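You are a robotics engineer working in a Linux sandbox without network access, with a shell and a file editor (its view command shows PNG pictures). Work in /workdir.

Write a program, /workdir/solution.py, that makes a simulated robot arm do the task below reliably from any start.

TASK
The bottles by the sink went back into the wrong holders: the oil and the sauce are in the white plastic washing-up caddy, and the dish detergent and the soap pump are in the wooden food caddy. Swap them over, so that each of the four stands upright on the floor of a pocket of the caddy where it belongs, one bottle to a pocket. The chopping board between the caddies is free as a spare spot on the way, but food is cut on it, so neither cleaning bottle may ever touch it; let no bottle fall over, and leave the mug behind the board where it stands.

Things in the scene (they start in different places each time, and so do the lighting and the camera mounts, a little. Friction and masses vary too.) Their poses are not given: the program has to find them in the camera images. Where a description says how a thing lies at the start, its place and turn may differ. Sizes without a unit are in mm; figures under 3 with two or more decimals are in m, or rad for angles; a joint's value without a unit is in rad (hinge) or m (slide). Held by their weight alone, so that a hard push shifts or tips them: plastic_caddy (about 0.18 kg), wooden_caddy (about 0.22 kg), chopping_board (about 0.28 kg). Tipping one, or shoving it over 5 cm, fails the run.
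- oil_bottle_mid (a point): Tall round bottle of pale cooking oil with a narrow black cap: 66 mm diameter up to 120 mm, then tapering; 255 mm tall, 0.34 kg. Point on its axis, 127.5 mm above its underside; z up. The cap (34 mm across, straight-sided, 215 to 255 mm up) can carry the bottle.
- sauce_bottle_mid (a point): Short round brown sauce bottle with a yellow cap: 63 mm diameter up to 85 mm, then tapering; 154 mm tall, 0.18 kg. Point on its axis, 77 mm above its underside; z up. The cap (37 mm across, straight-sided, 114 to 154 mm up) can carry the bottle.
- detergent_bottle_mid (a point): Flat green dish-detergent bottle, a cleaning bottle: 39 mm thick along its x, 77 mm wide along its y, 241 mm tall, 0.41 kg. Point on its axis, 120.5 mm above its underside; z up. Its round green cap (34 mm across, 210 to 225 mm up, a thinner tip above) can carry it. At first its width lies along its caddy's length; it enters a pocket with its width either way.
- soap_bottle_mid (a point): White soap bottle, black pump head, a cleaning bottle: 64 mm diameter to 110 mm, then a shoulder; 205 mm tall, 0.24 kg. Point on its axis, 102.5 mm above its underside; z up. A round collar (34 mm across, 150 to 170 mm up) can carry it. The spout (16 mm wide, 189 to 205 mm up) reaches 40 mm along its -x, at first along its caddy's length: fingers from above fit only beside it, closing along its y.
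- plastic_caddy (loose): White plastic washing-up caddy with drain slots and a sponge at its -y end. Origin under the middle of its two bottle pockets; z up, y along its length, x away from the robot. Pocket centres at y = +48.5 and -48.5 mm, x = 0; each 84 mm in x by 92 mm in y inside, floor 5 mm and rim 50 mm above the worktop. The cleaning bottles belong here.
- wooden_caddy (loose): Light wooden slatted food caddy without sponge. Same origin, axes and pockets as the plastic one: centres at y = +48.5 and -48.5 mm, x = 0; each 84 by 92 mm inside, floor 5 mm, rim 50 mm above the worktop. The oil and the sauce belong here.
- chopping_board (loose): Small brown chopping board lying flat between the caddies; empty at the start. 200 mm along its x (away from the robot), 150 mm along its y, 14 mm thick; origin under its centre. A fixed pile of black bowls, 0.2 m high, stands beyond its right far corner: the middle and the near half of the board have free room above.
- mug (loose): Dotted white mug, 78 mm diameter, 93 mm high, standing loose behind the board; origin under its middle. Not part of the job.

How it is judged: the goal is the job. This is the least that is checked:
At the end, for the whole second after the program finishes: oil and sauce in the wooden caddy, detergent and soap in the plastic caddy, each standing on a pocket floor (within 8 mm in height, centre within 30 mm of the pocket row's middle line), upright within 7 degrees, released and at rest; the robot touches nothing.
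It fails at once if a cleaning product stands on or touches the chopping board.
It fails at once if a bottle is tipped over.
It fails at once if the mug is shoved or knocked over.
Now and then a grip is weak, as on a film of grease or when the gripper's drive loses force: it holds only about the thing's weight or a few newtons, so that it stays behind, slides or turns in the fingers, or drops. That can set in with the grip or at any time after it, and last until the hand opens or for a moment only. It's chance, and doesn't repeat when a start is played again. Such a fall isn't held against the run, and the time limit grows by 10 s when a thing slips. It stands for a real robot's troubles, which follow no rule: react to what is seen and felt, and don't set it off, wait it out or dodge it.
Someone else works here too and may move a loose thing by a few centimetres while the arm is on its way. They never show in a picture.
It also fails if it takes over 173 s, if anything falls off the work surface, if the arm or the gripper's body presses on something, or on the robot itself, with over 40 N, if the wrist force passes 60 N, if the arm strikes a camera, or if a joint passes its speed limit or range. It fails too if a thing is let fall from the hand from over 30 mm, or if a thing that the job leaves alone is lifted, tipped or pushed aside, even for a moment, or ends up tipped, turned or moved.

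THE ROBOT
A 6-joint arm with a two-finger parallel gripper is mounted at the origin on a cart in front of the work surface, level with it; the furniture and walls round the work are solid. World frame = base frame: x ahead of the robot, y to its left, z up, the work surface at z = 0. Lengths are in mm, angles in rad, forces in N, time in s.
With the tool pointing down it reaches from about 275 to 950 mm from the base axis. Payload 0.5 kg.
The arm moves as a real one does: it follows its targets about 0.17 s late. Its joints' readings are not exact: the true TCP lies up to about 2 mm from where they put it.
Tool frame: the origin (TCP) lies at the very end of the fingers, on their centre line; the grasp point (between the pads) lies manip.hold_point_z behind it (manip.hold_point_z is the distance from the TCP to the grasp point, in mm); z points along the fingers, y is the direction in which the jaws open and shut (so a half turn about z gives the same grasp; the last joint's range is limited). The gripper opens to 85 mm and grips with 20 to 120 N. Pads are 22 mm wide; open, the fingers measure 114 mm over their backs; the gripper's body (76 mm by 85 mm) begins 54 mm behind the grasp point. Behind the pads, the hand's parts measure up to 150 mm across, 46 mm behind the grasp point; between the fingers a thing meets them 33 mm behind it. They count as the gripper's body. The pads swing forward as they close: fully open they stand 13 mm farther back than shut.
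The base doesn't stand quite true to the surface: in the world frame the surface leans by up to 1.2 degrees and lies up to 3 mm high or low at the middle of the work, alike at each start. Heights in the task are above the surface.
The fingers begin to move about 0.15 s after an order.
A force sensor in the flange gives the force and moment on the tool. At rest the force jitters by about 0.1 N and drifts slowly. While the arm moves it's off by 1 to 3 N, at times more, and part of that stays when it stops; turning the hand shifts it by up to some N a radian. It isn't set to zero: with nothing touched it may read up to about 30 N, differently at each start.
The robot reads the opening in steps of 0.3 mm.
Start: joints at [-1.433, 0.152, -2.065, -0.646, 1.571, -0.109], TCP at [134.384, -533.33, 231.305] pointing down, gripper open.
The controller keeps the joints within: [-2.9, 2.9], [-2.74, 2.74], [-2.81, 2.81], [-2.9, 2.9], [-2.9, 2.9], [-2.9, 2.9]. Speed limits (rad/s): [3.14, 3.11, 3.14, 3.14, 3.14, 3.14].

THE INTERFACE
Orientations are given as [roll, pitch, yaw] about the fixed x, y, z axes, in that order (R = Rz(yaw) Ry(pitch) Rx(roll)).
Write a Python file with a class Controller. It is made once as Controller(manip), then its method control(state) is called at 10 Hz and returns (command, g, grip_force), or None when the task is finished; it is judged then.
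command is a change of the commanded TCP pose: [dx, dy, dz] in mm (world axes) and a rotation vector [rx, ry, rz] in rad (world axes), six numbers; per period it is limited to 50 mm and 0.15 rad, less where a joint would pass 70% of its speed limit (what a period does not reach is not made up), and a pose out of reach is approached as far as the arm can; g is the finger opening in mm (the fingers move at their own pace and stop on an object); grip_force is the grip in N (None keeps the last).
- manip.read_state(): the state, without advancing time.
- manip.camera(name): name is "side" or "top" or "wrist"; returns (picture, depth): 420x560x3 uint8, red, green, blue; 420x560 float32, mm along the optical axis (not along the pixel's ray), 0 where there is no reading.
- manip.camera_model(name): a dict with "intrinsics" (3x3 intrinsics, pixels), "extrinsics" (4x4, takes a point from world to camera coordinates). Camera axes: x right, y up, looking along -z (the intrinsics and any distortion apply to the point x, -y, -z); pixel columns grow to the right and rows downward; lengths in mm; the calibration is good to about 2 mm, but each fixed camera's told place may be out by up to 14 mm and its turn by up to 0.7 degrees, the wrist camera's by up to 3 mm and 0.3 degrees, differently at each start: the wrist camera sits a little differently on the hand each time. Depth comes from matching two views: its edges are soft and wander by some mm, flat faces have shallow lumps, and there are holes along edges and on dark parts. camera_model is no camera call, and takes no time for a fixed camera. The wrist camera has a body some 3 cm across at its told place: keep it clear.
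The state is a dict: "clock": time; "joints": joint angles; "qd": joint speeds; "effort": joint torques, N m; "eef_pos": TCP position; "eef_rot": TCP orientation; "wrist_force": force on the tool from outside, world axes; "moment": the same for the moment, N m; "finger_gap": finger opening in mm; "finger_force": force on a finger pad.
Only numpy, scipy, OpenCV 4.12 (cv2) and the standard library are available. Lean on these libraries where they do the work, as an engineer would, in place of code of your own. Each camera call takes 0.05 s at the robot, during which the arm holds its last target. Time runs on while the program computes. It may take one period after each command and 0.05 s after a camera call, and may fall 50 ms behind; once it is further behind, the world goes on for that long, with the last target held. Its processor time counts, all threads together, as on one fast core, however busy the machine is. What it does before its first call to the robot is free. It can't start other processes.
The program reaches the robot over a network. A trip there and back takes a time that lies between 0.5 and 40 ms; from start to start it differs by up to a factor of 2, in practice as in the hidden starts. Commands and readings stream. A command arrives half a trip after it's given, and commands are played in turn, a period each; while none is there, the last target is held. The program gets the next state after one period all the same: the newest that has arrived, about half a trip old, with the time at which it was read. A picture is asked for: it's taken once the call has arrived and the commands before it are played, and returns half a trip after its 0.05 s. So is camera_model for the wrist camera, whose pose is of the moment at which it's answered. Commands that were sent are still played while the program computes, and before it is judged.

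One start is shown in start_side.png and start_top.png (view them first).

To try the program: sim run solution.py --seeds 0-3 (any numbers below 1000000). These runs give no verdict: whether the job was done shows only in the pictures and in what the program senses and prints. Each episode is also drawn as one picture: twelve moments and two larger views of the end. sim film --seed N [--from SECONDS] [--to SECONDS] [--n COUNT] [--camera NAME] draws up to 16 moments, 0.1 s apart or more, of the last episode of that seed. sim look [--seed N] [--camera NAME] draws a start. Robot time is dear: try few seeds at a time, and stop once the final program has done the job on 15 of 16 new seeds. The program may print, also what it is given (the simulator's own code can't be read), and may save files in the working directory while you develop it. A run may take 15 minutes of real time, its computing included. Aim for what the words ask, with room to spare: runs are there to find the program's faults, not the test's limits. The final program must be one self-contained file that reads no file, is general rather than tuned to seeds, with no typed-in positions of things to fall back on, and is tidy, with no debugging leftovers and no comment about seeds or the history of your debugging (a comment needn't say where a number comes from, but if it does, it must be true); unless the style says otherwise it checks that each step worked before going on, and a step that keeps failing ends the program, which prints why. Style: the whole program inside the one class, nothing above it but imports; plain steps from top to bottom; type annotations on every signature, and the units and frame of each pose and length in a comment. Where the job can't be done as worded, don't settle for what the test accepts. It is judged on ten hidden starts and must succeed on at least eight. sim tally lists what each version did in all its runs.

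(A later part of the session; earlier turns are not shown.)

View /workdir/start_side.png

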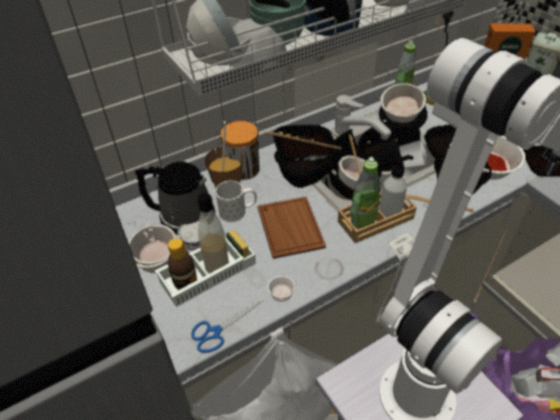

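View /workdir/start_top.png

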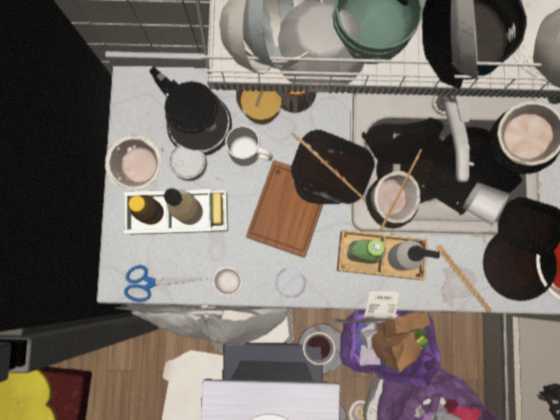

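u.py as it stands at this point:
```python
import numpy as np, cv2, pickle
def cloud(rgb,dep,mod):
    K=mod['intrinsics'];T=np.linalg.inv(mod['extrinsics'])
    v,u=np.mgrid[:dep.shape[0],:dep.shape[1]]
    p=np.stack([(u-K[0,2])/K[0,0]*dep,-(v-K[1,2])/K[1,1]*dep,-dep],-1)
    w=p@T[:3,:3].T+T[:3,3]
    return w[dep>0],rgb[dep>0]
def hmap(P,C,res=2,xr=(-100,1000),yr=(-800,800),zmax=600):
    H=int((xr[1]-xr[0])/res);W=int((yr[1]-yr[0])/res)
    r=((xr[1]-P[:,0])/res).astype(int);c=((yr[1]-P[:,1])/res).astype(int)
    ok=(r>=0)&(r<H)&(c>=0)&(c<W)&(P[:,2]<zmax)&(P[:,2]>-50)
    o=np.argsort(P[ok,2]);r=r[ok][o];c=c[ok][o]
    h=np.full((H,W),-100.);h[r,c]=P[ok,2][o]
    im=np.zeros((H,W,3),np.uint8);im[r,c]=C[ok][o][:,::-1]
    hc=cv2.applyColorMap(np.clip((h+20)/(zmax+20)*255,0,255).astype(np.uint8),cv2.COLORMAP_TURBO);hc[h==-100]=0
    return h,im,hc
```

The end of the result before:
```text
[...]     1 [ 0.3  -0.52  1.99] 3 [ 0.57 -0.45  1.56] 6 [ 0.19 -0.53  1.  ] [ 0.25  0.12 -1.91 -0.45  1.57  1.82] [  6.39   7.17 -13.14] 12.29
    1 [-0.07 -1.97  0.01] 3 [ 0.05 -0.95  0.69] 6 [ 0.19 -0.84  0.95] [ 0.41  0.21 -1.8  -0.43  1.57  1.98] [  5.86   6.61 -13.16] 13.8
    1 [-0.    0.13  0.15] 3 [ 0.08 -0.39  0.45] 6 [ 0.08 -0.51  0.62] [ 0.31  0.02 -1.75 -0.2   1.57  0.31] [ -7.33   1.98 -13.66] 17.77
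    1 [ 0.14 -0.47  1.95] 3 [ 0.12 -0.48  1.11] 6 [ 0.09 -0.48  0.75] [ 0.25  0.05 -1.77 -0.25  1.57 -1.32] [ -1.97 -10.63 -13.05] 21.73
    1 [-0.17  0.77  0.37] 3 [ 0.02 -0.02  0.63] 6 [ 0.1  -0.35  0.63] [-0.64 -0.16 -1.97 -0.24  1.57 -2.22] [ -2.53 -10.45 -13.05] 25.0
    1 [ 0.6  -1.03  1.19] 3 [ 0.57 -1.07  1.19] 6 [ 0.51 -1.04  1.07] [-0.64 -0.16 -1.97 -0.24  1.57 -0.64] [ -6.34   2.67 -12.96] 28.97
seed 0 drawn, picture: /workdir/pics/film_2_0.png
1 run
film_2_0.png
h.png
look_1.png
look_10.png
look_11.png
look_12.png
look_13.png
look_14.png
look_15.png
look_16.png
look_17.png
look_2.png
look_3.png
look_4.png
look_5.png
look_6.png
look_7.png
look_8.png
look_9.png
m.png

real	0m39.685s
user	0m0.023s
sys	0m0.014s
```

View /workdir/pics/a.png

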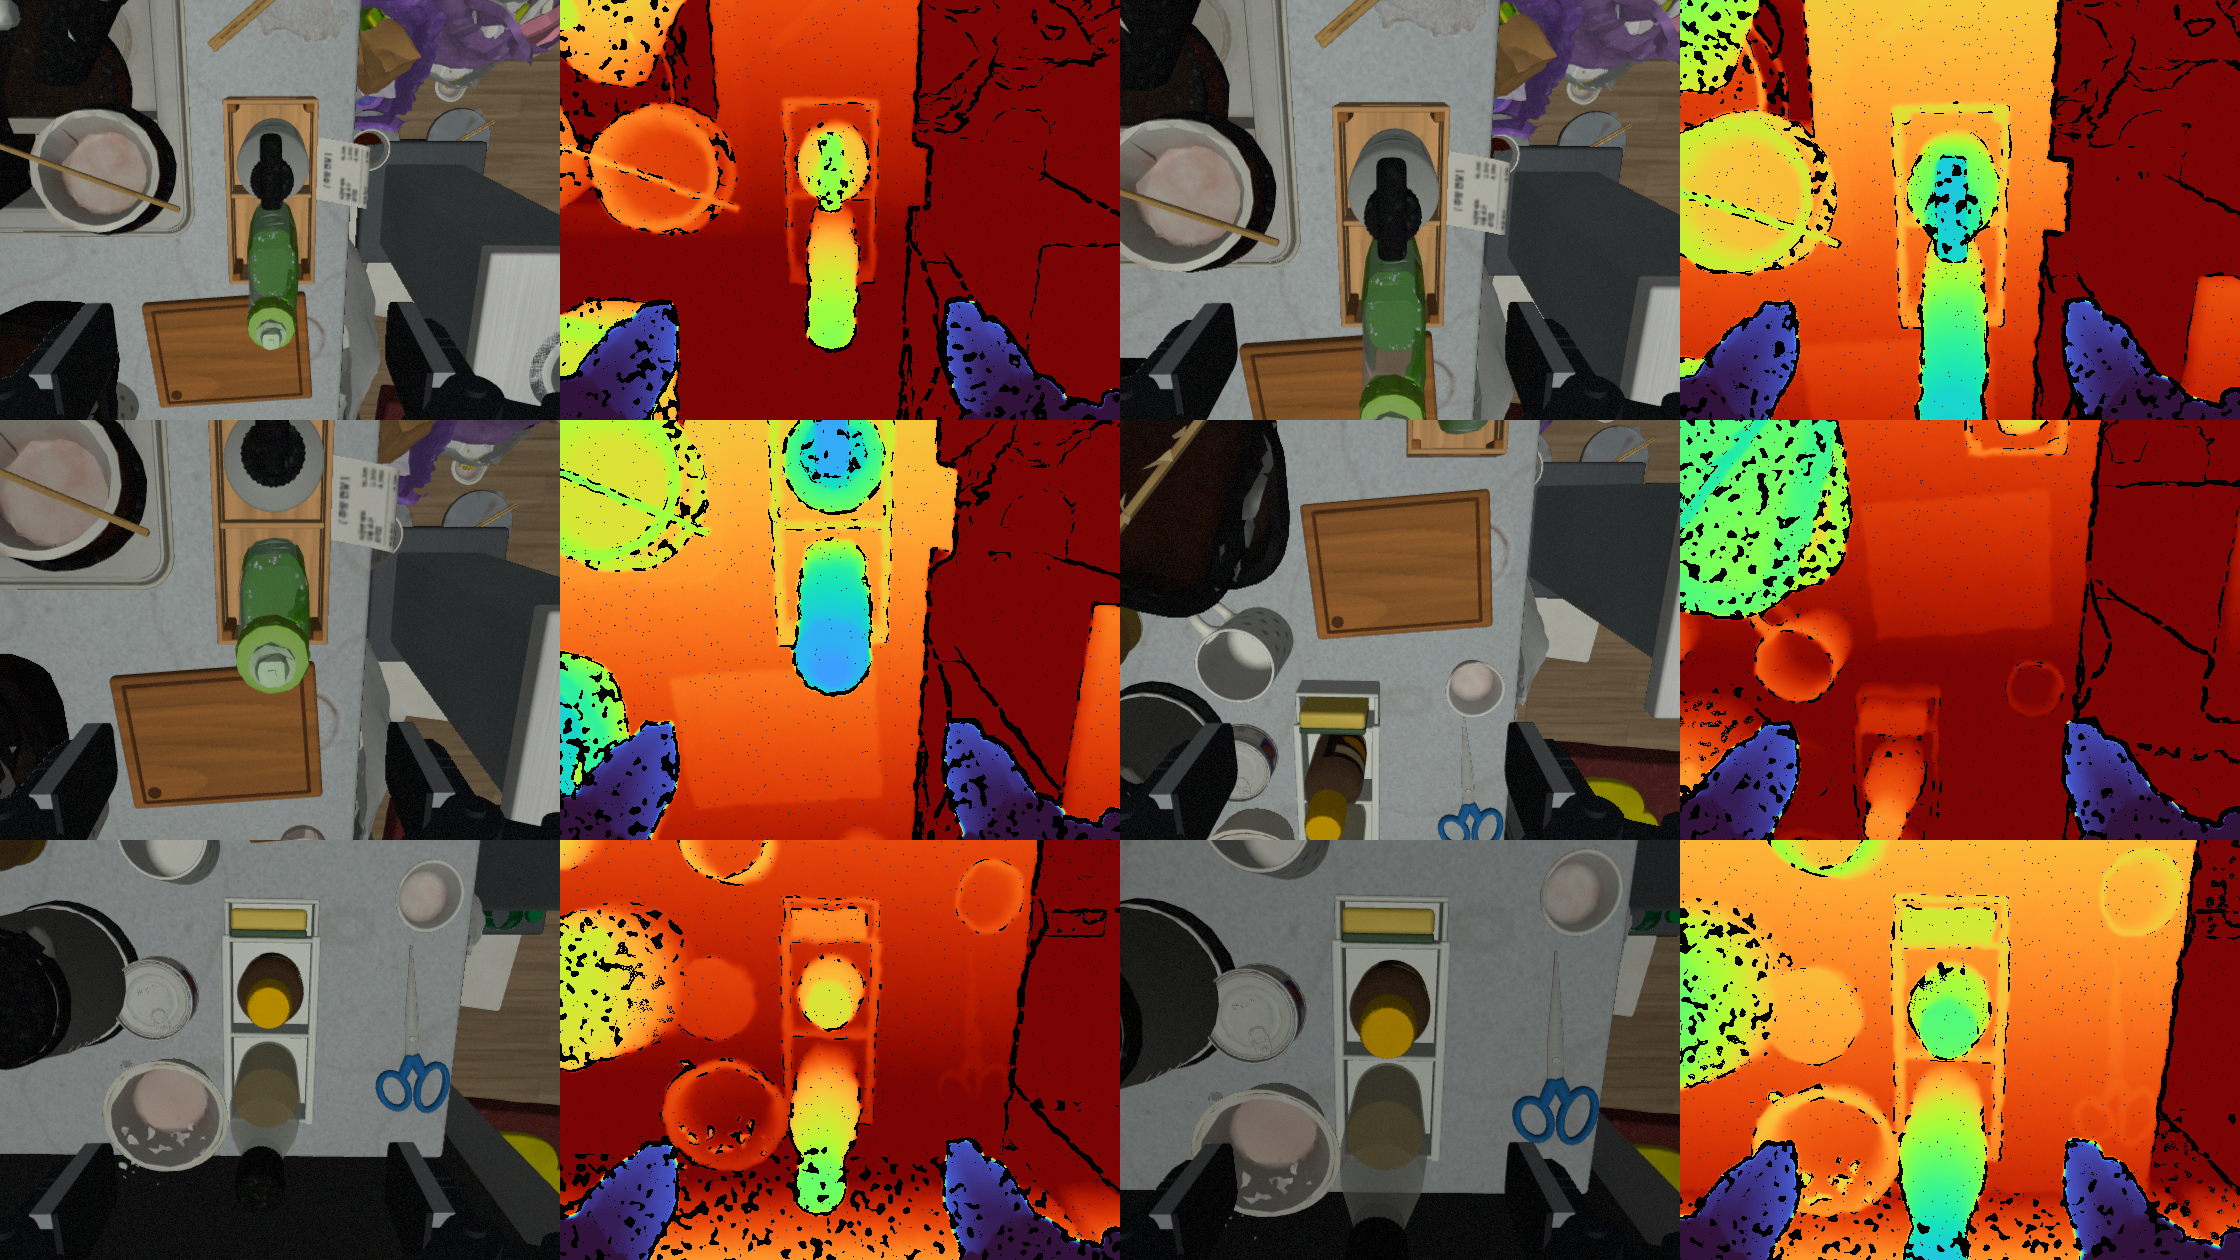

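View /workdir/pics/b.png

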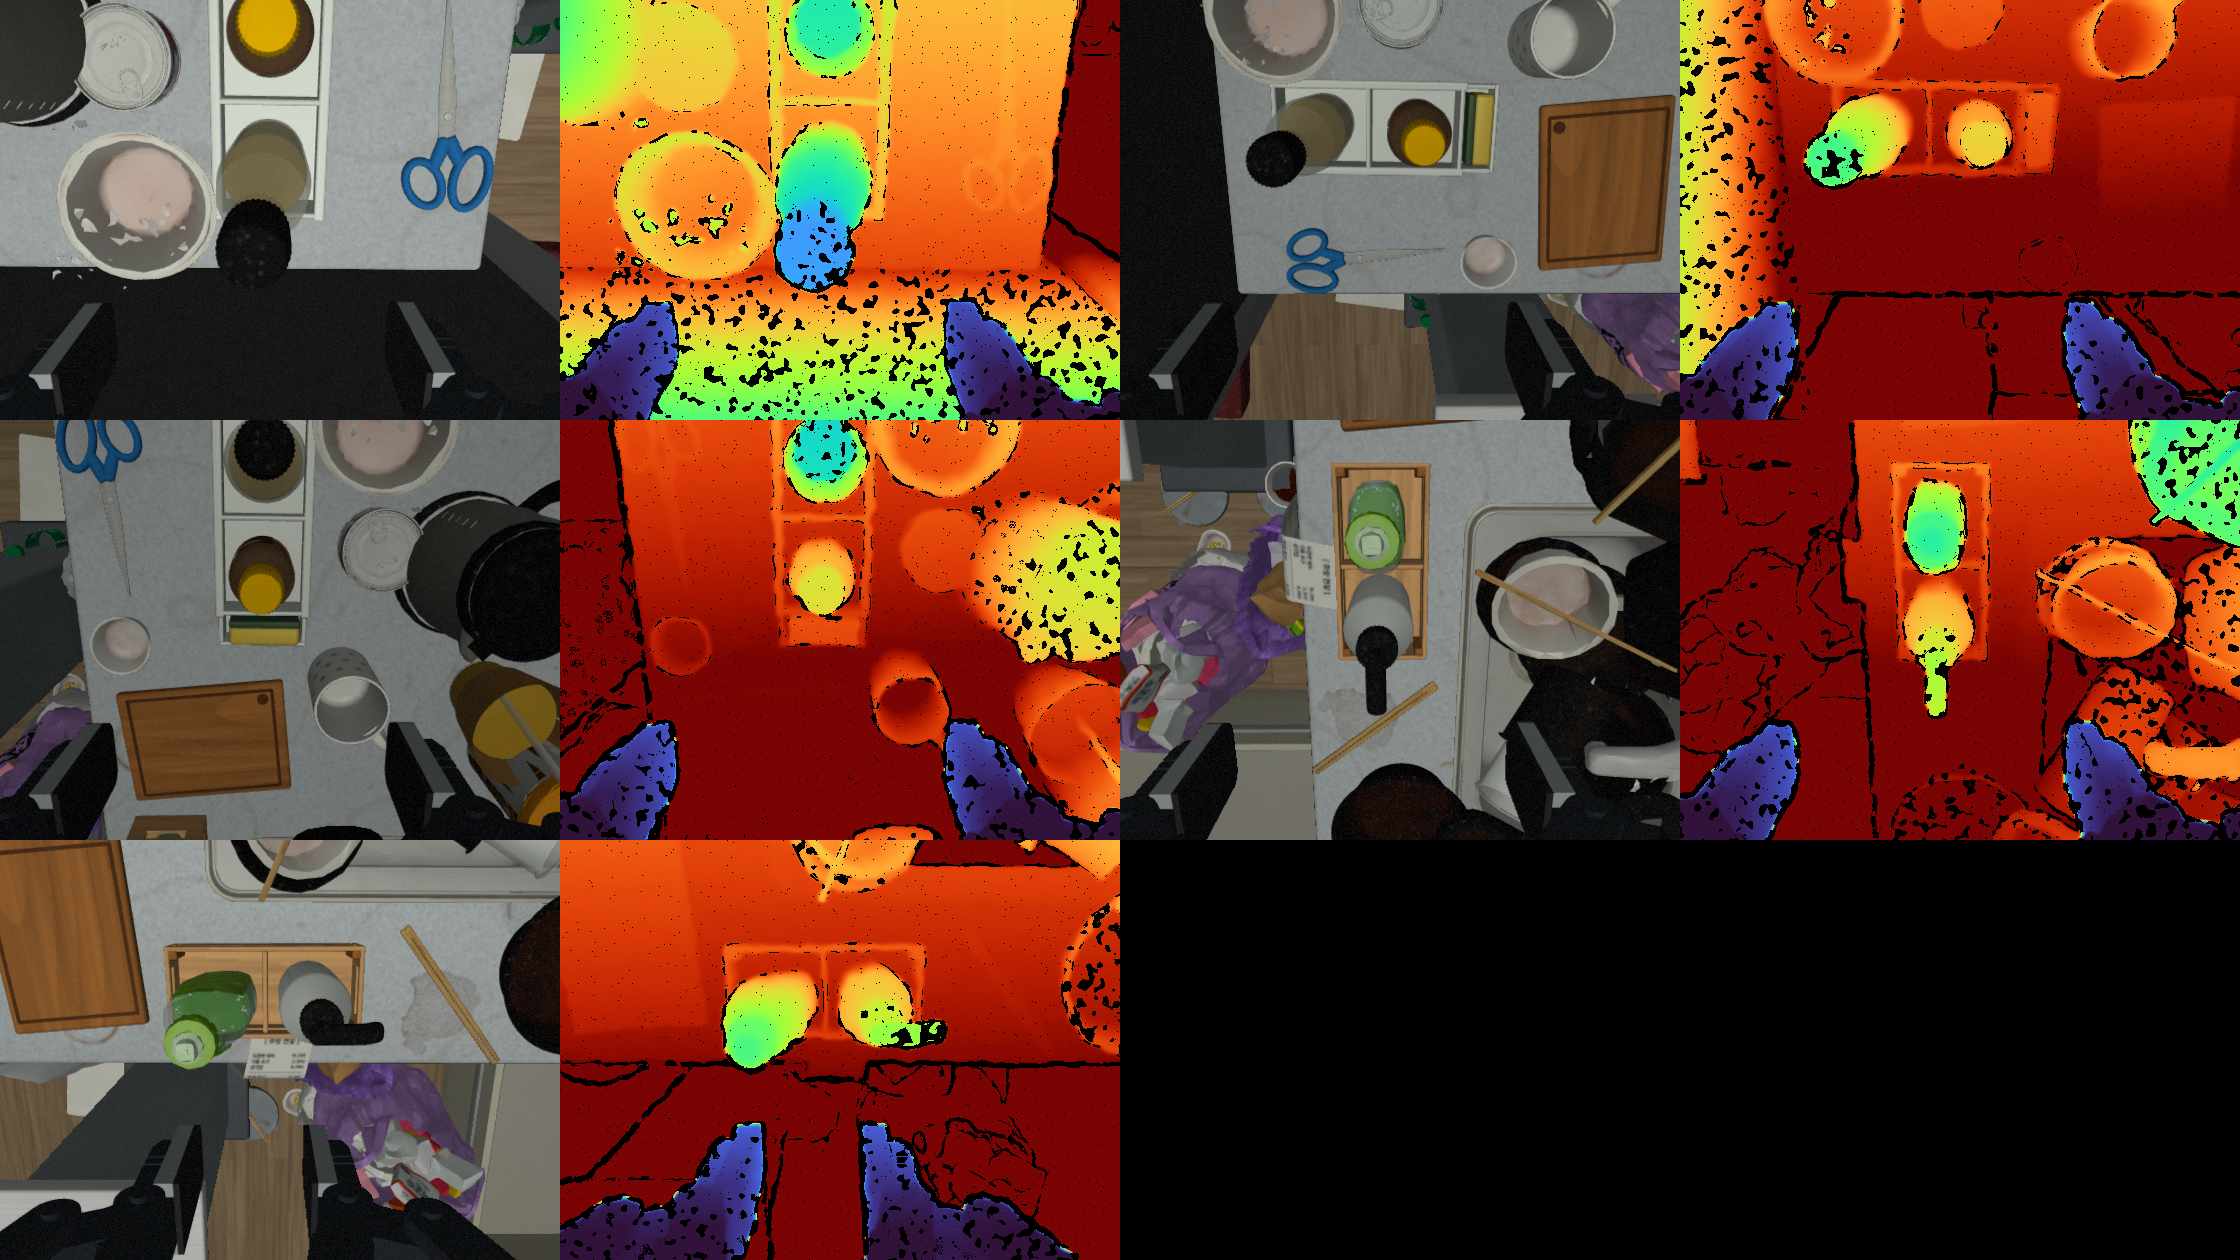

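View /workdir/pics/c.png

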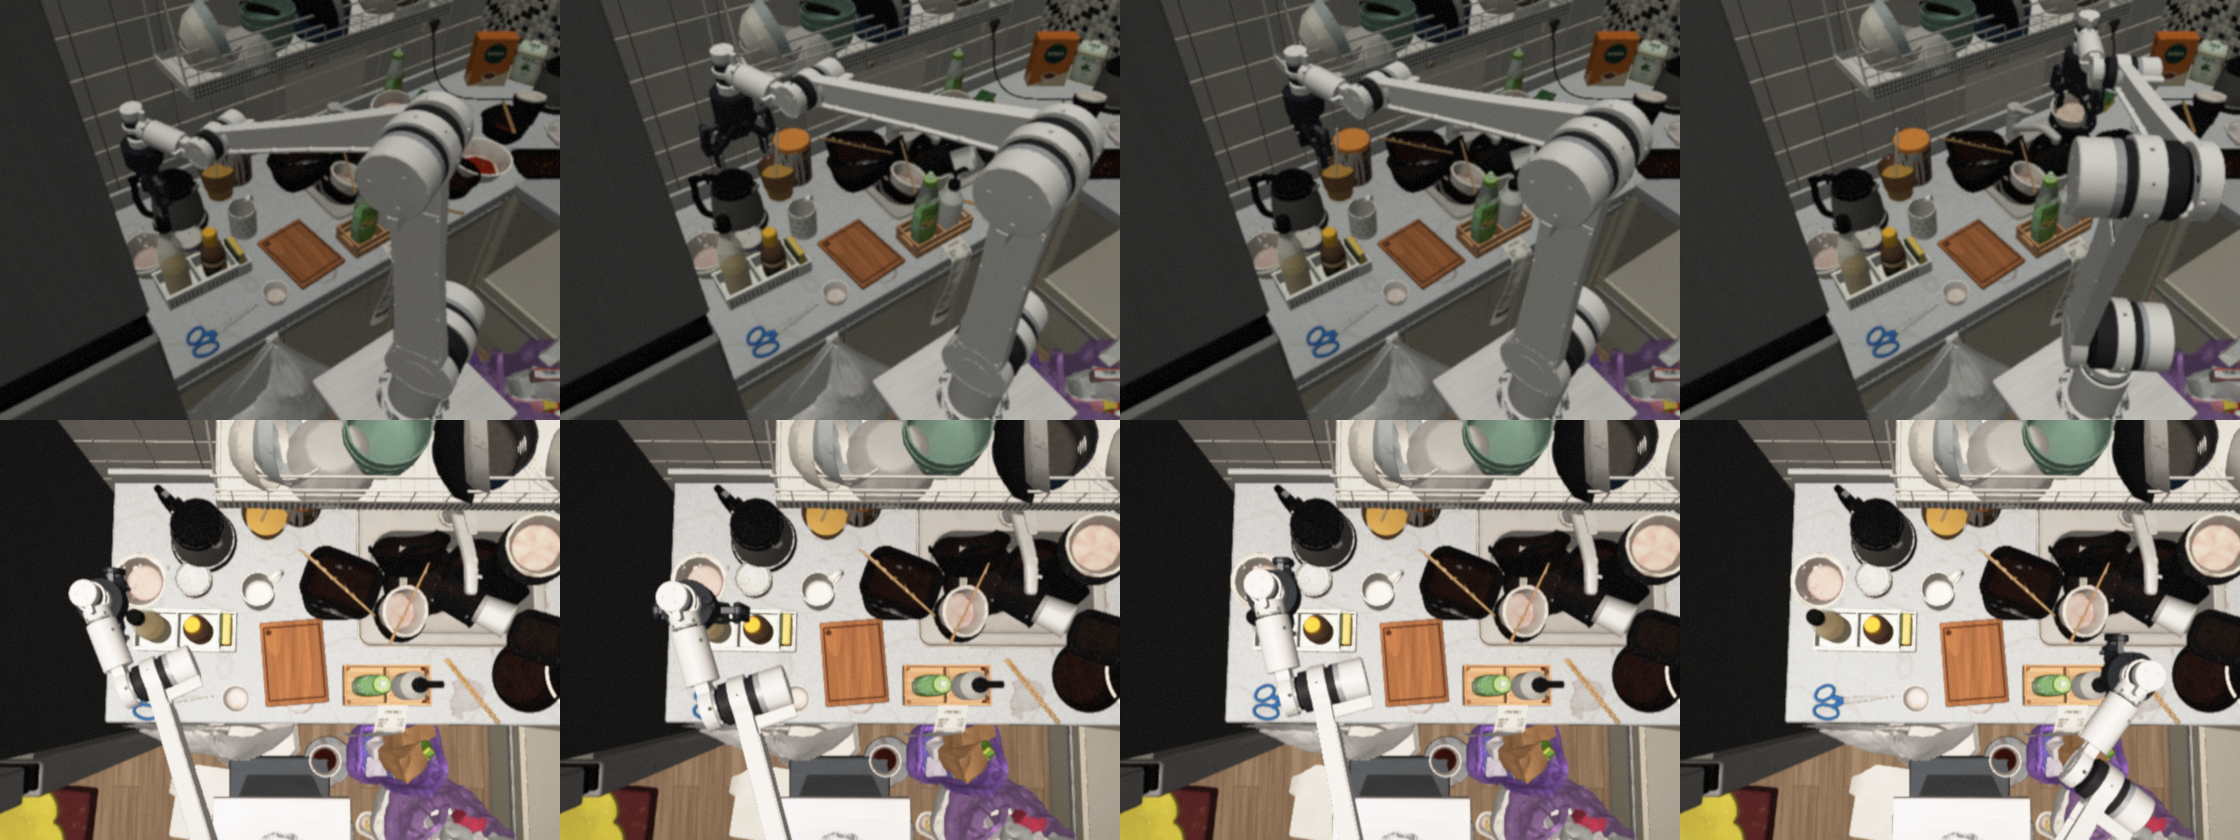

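```bash
cd /workdir; cat > an.py <<'E'
from u import *
V,L=pickle.load(open('data/p1.pkl','rb'))
W=[v['wrist'] for v in V if 'wrist' in v]
def plane(P):
    Q=P[(abs(P[:,2])<20)&(P[:,0]>340)]
    c=np.array([0,0,np.median(Q[:,2])])
    for t in (10,6,3,2,2):
        A=np.c_[Q[:,:2]-[500,0],np.ones(len(Q))];k=abs(A@c-Q[:,2])<t
        c=np.linalg.lstsq(A[k],Q[k,2],rcond=None)[0]
    return c,k.mean(),np.std((A@c-Q[:,2])[k])
out=[]
for i,w in enumerate(W):
    P,C=cloud(*w);c,f,s=plane(P);print(i,np.degrees(c[:2]).round(2),c[2].round(1),round(f,2),round(s,2))
    P[:,2]-=(P[:,:2]-[500,0])@c[:2]+c[2]
    if i in (0,1,9,10): xr,yr=(340,500),(-380,-100)
    elif i in (4,5,7,8): xr,yr=(460,620),(110,390)
    else: continue
    h,im,hc=hmap(P,C,1.25,xr,yr,70)
    out.append(cv2.resize(np.hstack([im,hc]),None,fx=2.4,fy=2.4,interpolation=0))
cv2.imwrite('pics/a.png',np.hstack([np.vstack(out[:4]),np.vstack(out[4:])]))
for n in ('top','side'):
    P,C=cloud(*V[0][n]);print(n,plane(P))
    k=(P[:,2]>100)&(P[:,2]<600)&(P[:,1]>390)&(P[:,0]>350)&(P[:,0]<700);print(np.percentile(P[k,1],[5,50,95]) if k.any() else 0)
for i in (4,6,7):
    P,C=cloud(*W[i]);k=(P[:,2]>100)&(P[:,1]>390)&(P[:,0]>350)&(P[:,0]<700);print(np.percentile(P[k,1],[5,50,95]))
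E
python3 an.py
```

View /workdir/pics/a.png

```text
0 [-0.27  0.13] 7.6 0.7 0.93
1 [-0.3   0.14] 7.5 0.7 0.88
2 [-0.41  0.14] 7.2 0.68 0.9
3 [-0.4   0.32] 6.0 0.64 0.91
4 [-0.56  0.39] 4.0 0.76 0.9
5 [-0.57  0.41] 3.8 0.77 0.84
6 [-0.64  0.39] 3.2 0.72 0.85
7 [-0.87  0.54] 3.4 0.56 0.93
8 [-0.99  0.25] 4.9 0.67 0.91
9 [-0.46 -0.29] 5.5 0.6 1.07
10 [-0.35  0.2 ] 7.2 0.59 1.01
top (array([-1.41367129e-02, -2.63910975e-03,  1.25339834e+01]), np.float64(0.3375842155919153), np.float64(1.1460252158063315))
[422.1798196  425.60501203 429.44258495]
side (array([-1.02725467e-02,  6.46496365e-04, -1.03179282e+01]), np.float64(0.21076805307476398), np.float64(1.1474484637003741))
[392.04859135 400.7450432  411.23190953]
[427.88822102 429.81377652 431.61622546]
[427.73992302 429.3021045  430.78093525]
[426.6585573  428.14239815 429.77429686]
```

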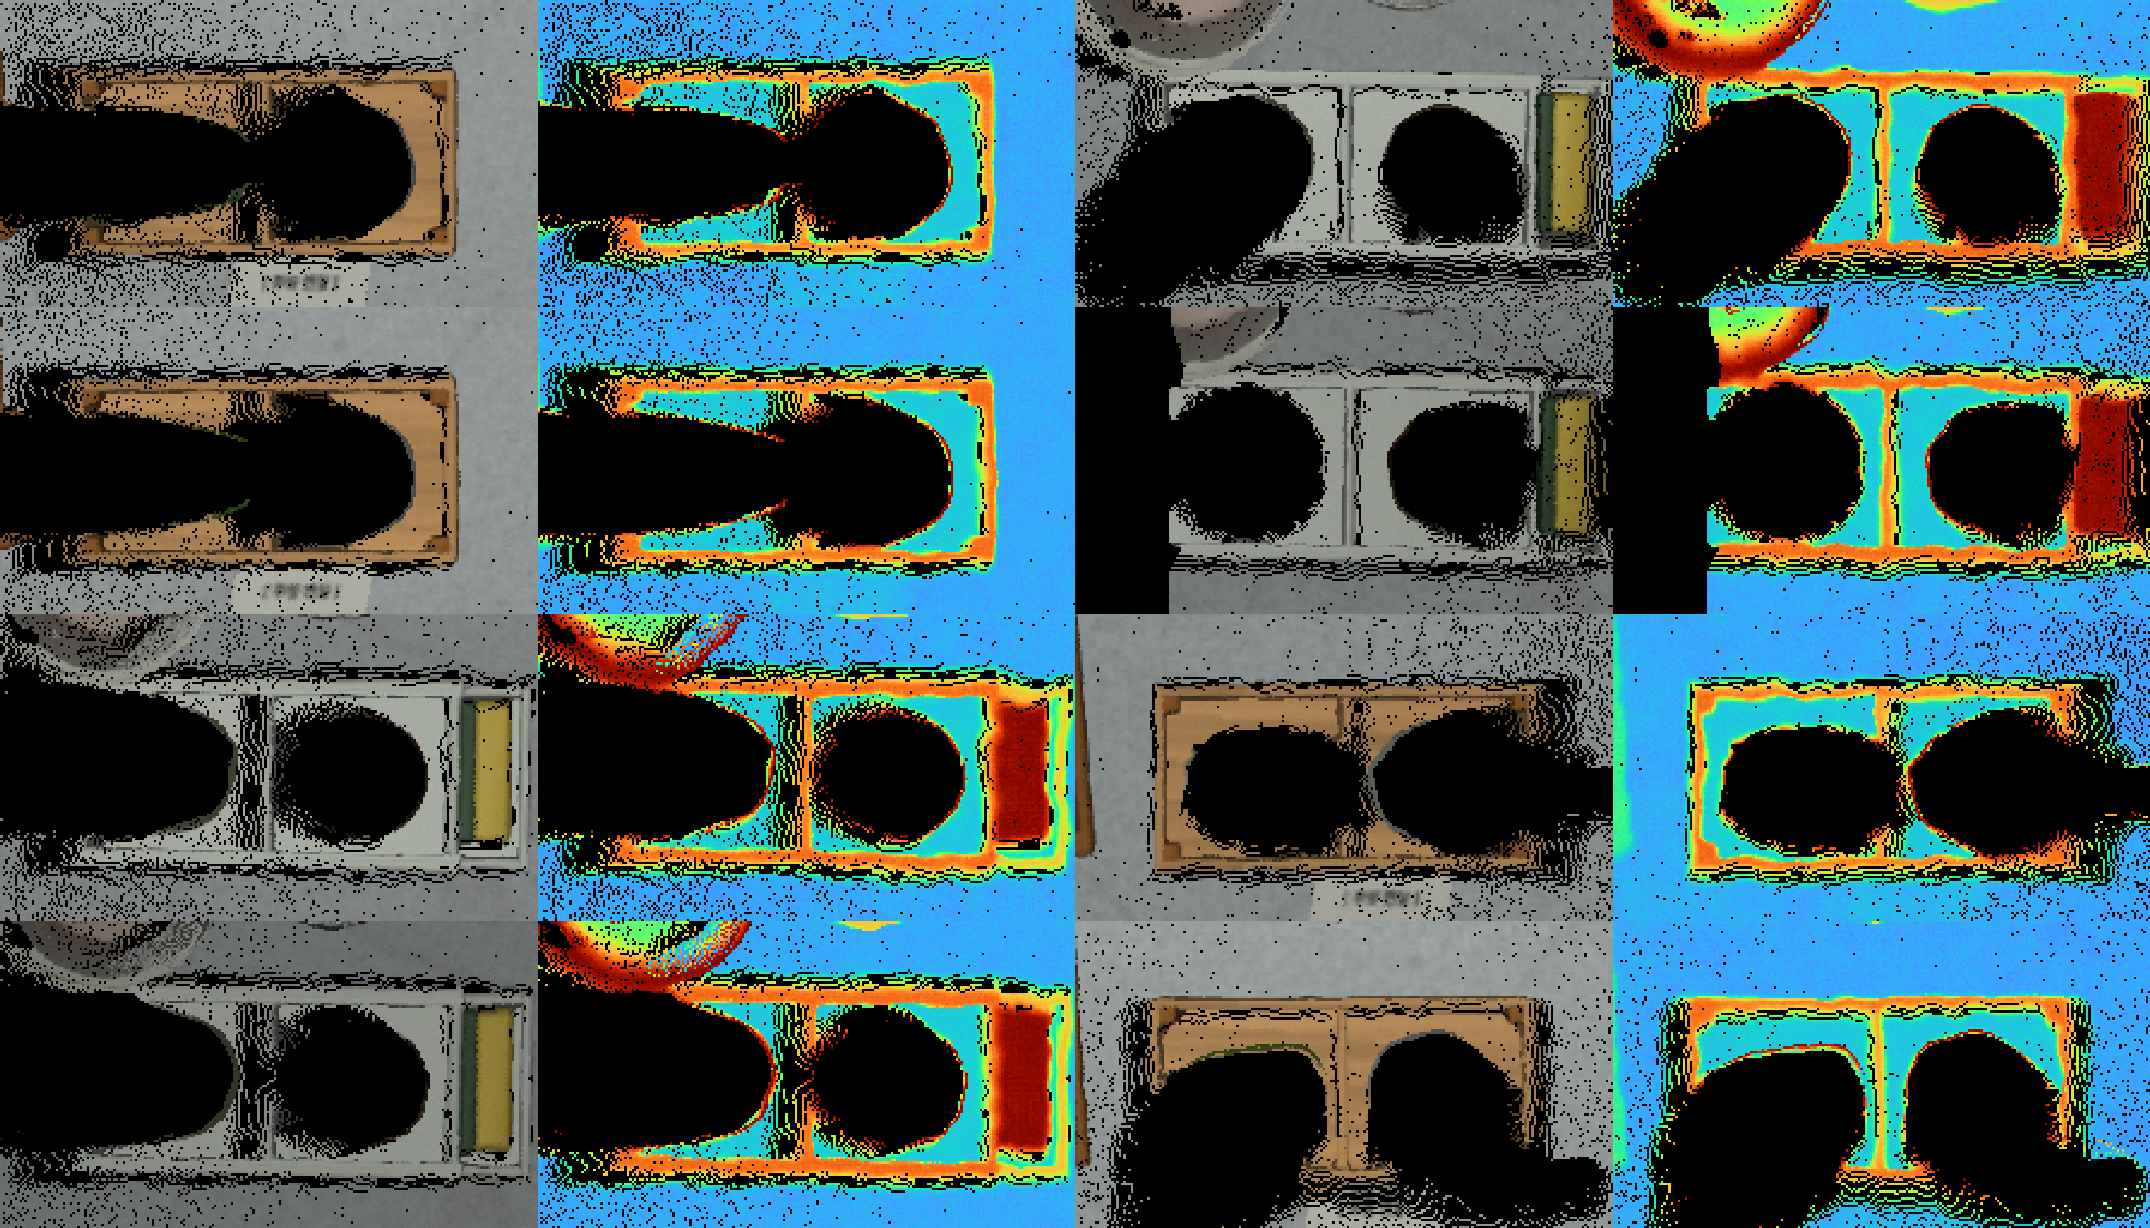

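```bash
cd /workdir; cat > an2.py <<'E'
from u import *
V,L=pickle.load(open('data/p1.pkl','rb'))
W=[v['wrist'] for v in V if 'wrist' in v]
exec(open('an.py').read().split('out=[]')[0].split("if 'wrist' in v]")[1])
def clean(w):
    d=w[1].copy();k=np.ones((3,3),np.uint8)
    hi=cv2.dilate(d,k);lo=cv2.erode(np.where(d>0,d,9999).astype(np.float32),k)
    d[hi-lo>14]=0
    return w[0],d,w[2]
B={'oil':((540,298),255,(4,6,7,8)),'sauce':((542,195),154,(4,5,7,8)),'det':((418,-192),241,(0,2,9,10)),'soap':((418,-283),205,(0,1,9,10))}
tiles=[]
for n,(g,top,vs) in B.items():
    im=np.zeros((280*3,2*140*3//2*1,3),np.uint8);im2=im.copy()
    for j,i in enumerate(vs):
        P,C=cloud(*clean(W[i]));c,f,s=plane(P);P[:,2]-=(P[:,:2]-[500,0])@c[:2]+c[2]+5
        k=(np.linalg.norm(P[:,:2]-g,axis=1)<48)&(P[:,2]>50)&(P[:,2]<275);Q=P[k]
        t=Q[abs(Q[:,2]-(top if n!='soap' else 168))<5];ctr=(np.percentile(t[:,:2],3,axis=0)+np.percentile(t[:,:2],97,axis=0))/2
        print(n,i,ctr.round(1),np.percentile(Q[:,2],99).round(1),len(t))
        q=Q[:,:2]-ctr;col=[(0,0,255),(0,255,0),(255,128,0),(255,255,255)][j]
        for I,a in((im,0),(im2,1)):
            kk=abs(q[:,1-a])<6
            I[np.clip(((275-Q[kk,2])*3).astype(int),0,839),np.clip((q[kk,a]*3+210).astype(int),0,419)]=col
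    for I in (im,im2):
        for z in range(50,275,25): I[(275-z)*3,::4]=90;cv2.putText(I,str(z),(0,(275-z)*3),0,.4,(200,200,200))
        for x in range(-40,41,10): I[::4,210+x*3]=90
    tiles+= [im[:690,30:360],im2[:690,30:360]]
cv2.imwrite('pics/a.png',np.vstack([np.hstack(tiles[:4]),np.hstack(tiles[4:])]))
E
python3 an2.py
```

View /workdir/pics/a.png

```text
oil 4 [541.3 296.7] 255.6 1249
oil 6 [540.4 296.6] 255.8 3102
oil 7 [542.2 296. ] 255.7 1210
oil 8 [543.2 295. ] 256.1 2273
sauce 4 [536.5 197. ] 155.2 1345
sauce 5 [535.7 196. ] 155.1 2130
sauce 7 [535.9 196.9] 155.0 1299
sauce 8 [537.5 197.5] 155.0 1320
det 0 [ 414.8 -194.2] 241.1 341
det 2 [ 412.7 -193.2] 241.1 874
det 9 [ 415. -195.] 242.0 480
det 10 [ 412.9 -195.4] 241.6 476
soap 0 [ 414.9 -285.2] 205.7 277
soap 1 [ 412.7 -285.6] 205.6 408
soap 9 [ 414.5 -281.2] 205.1 596
soap 10 [ 416.9 -283.5] 205.4 587
```

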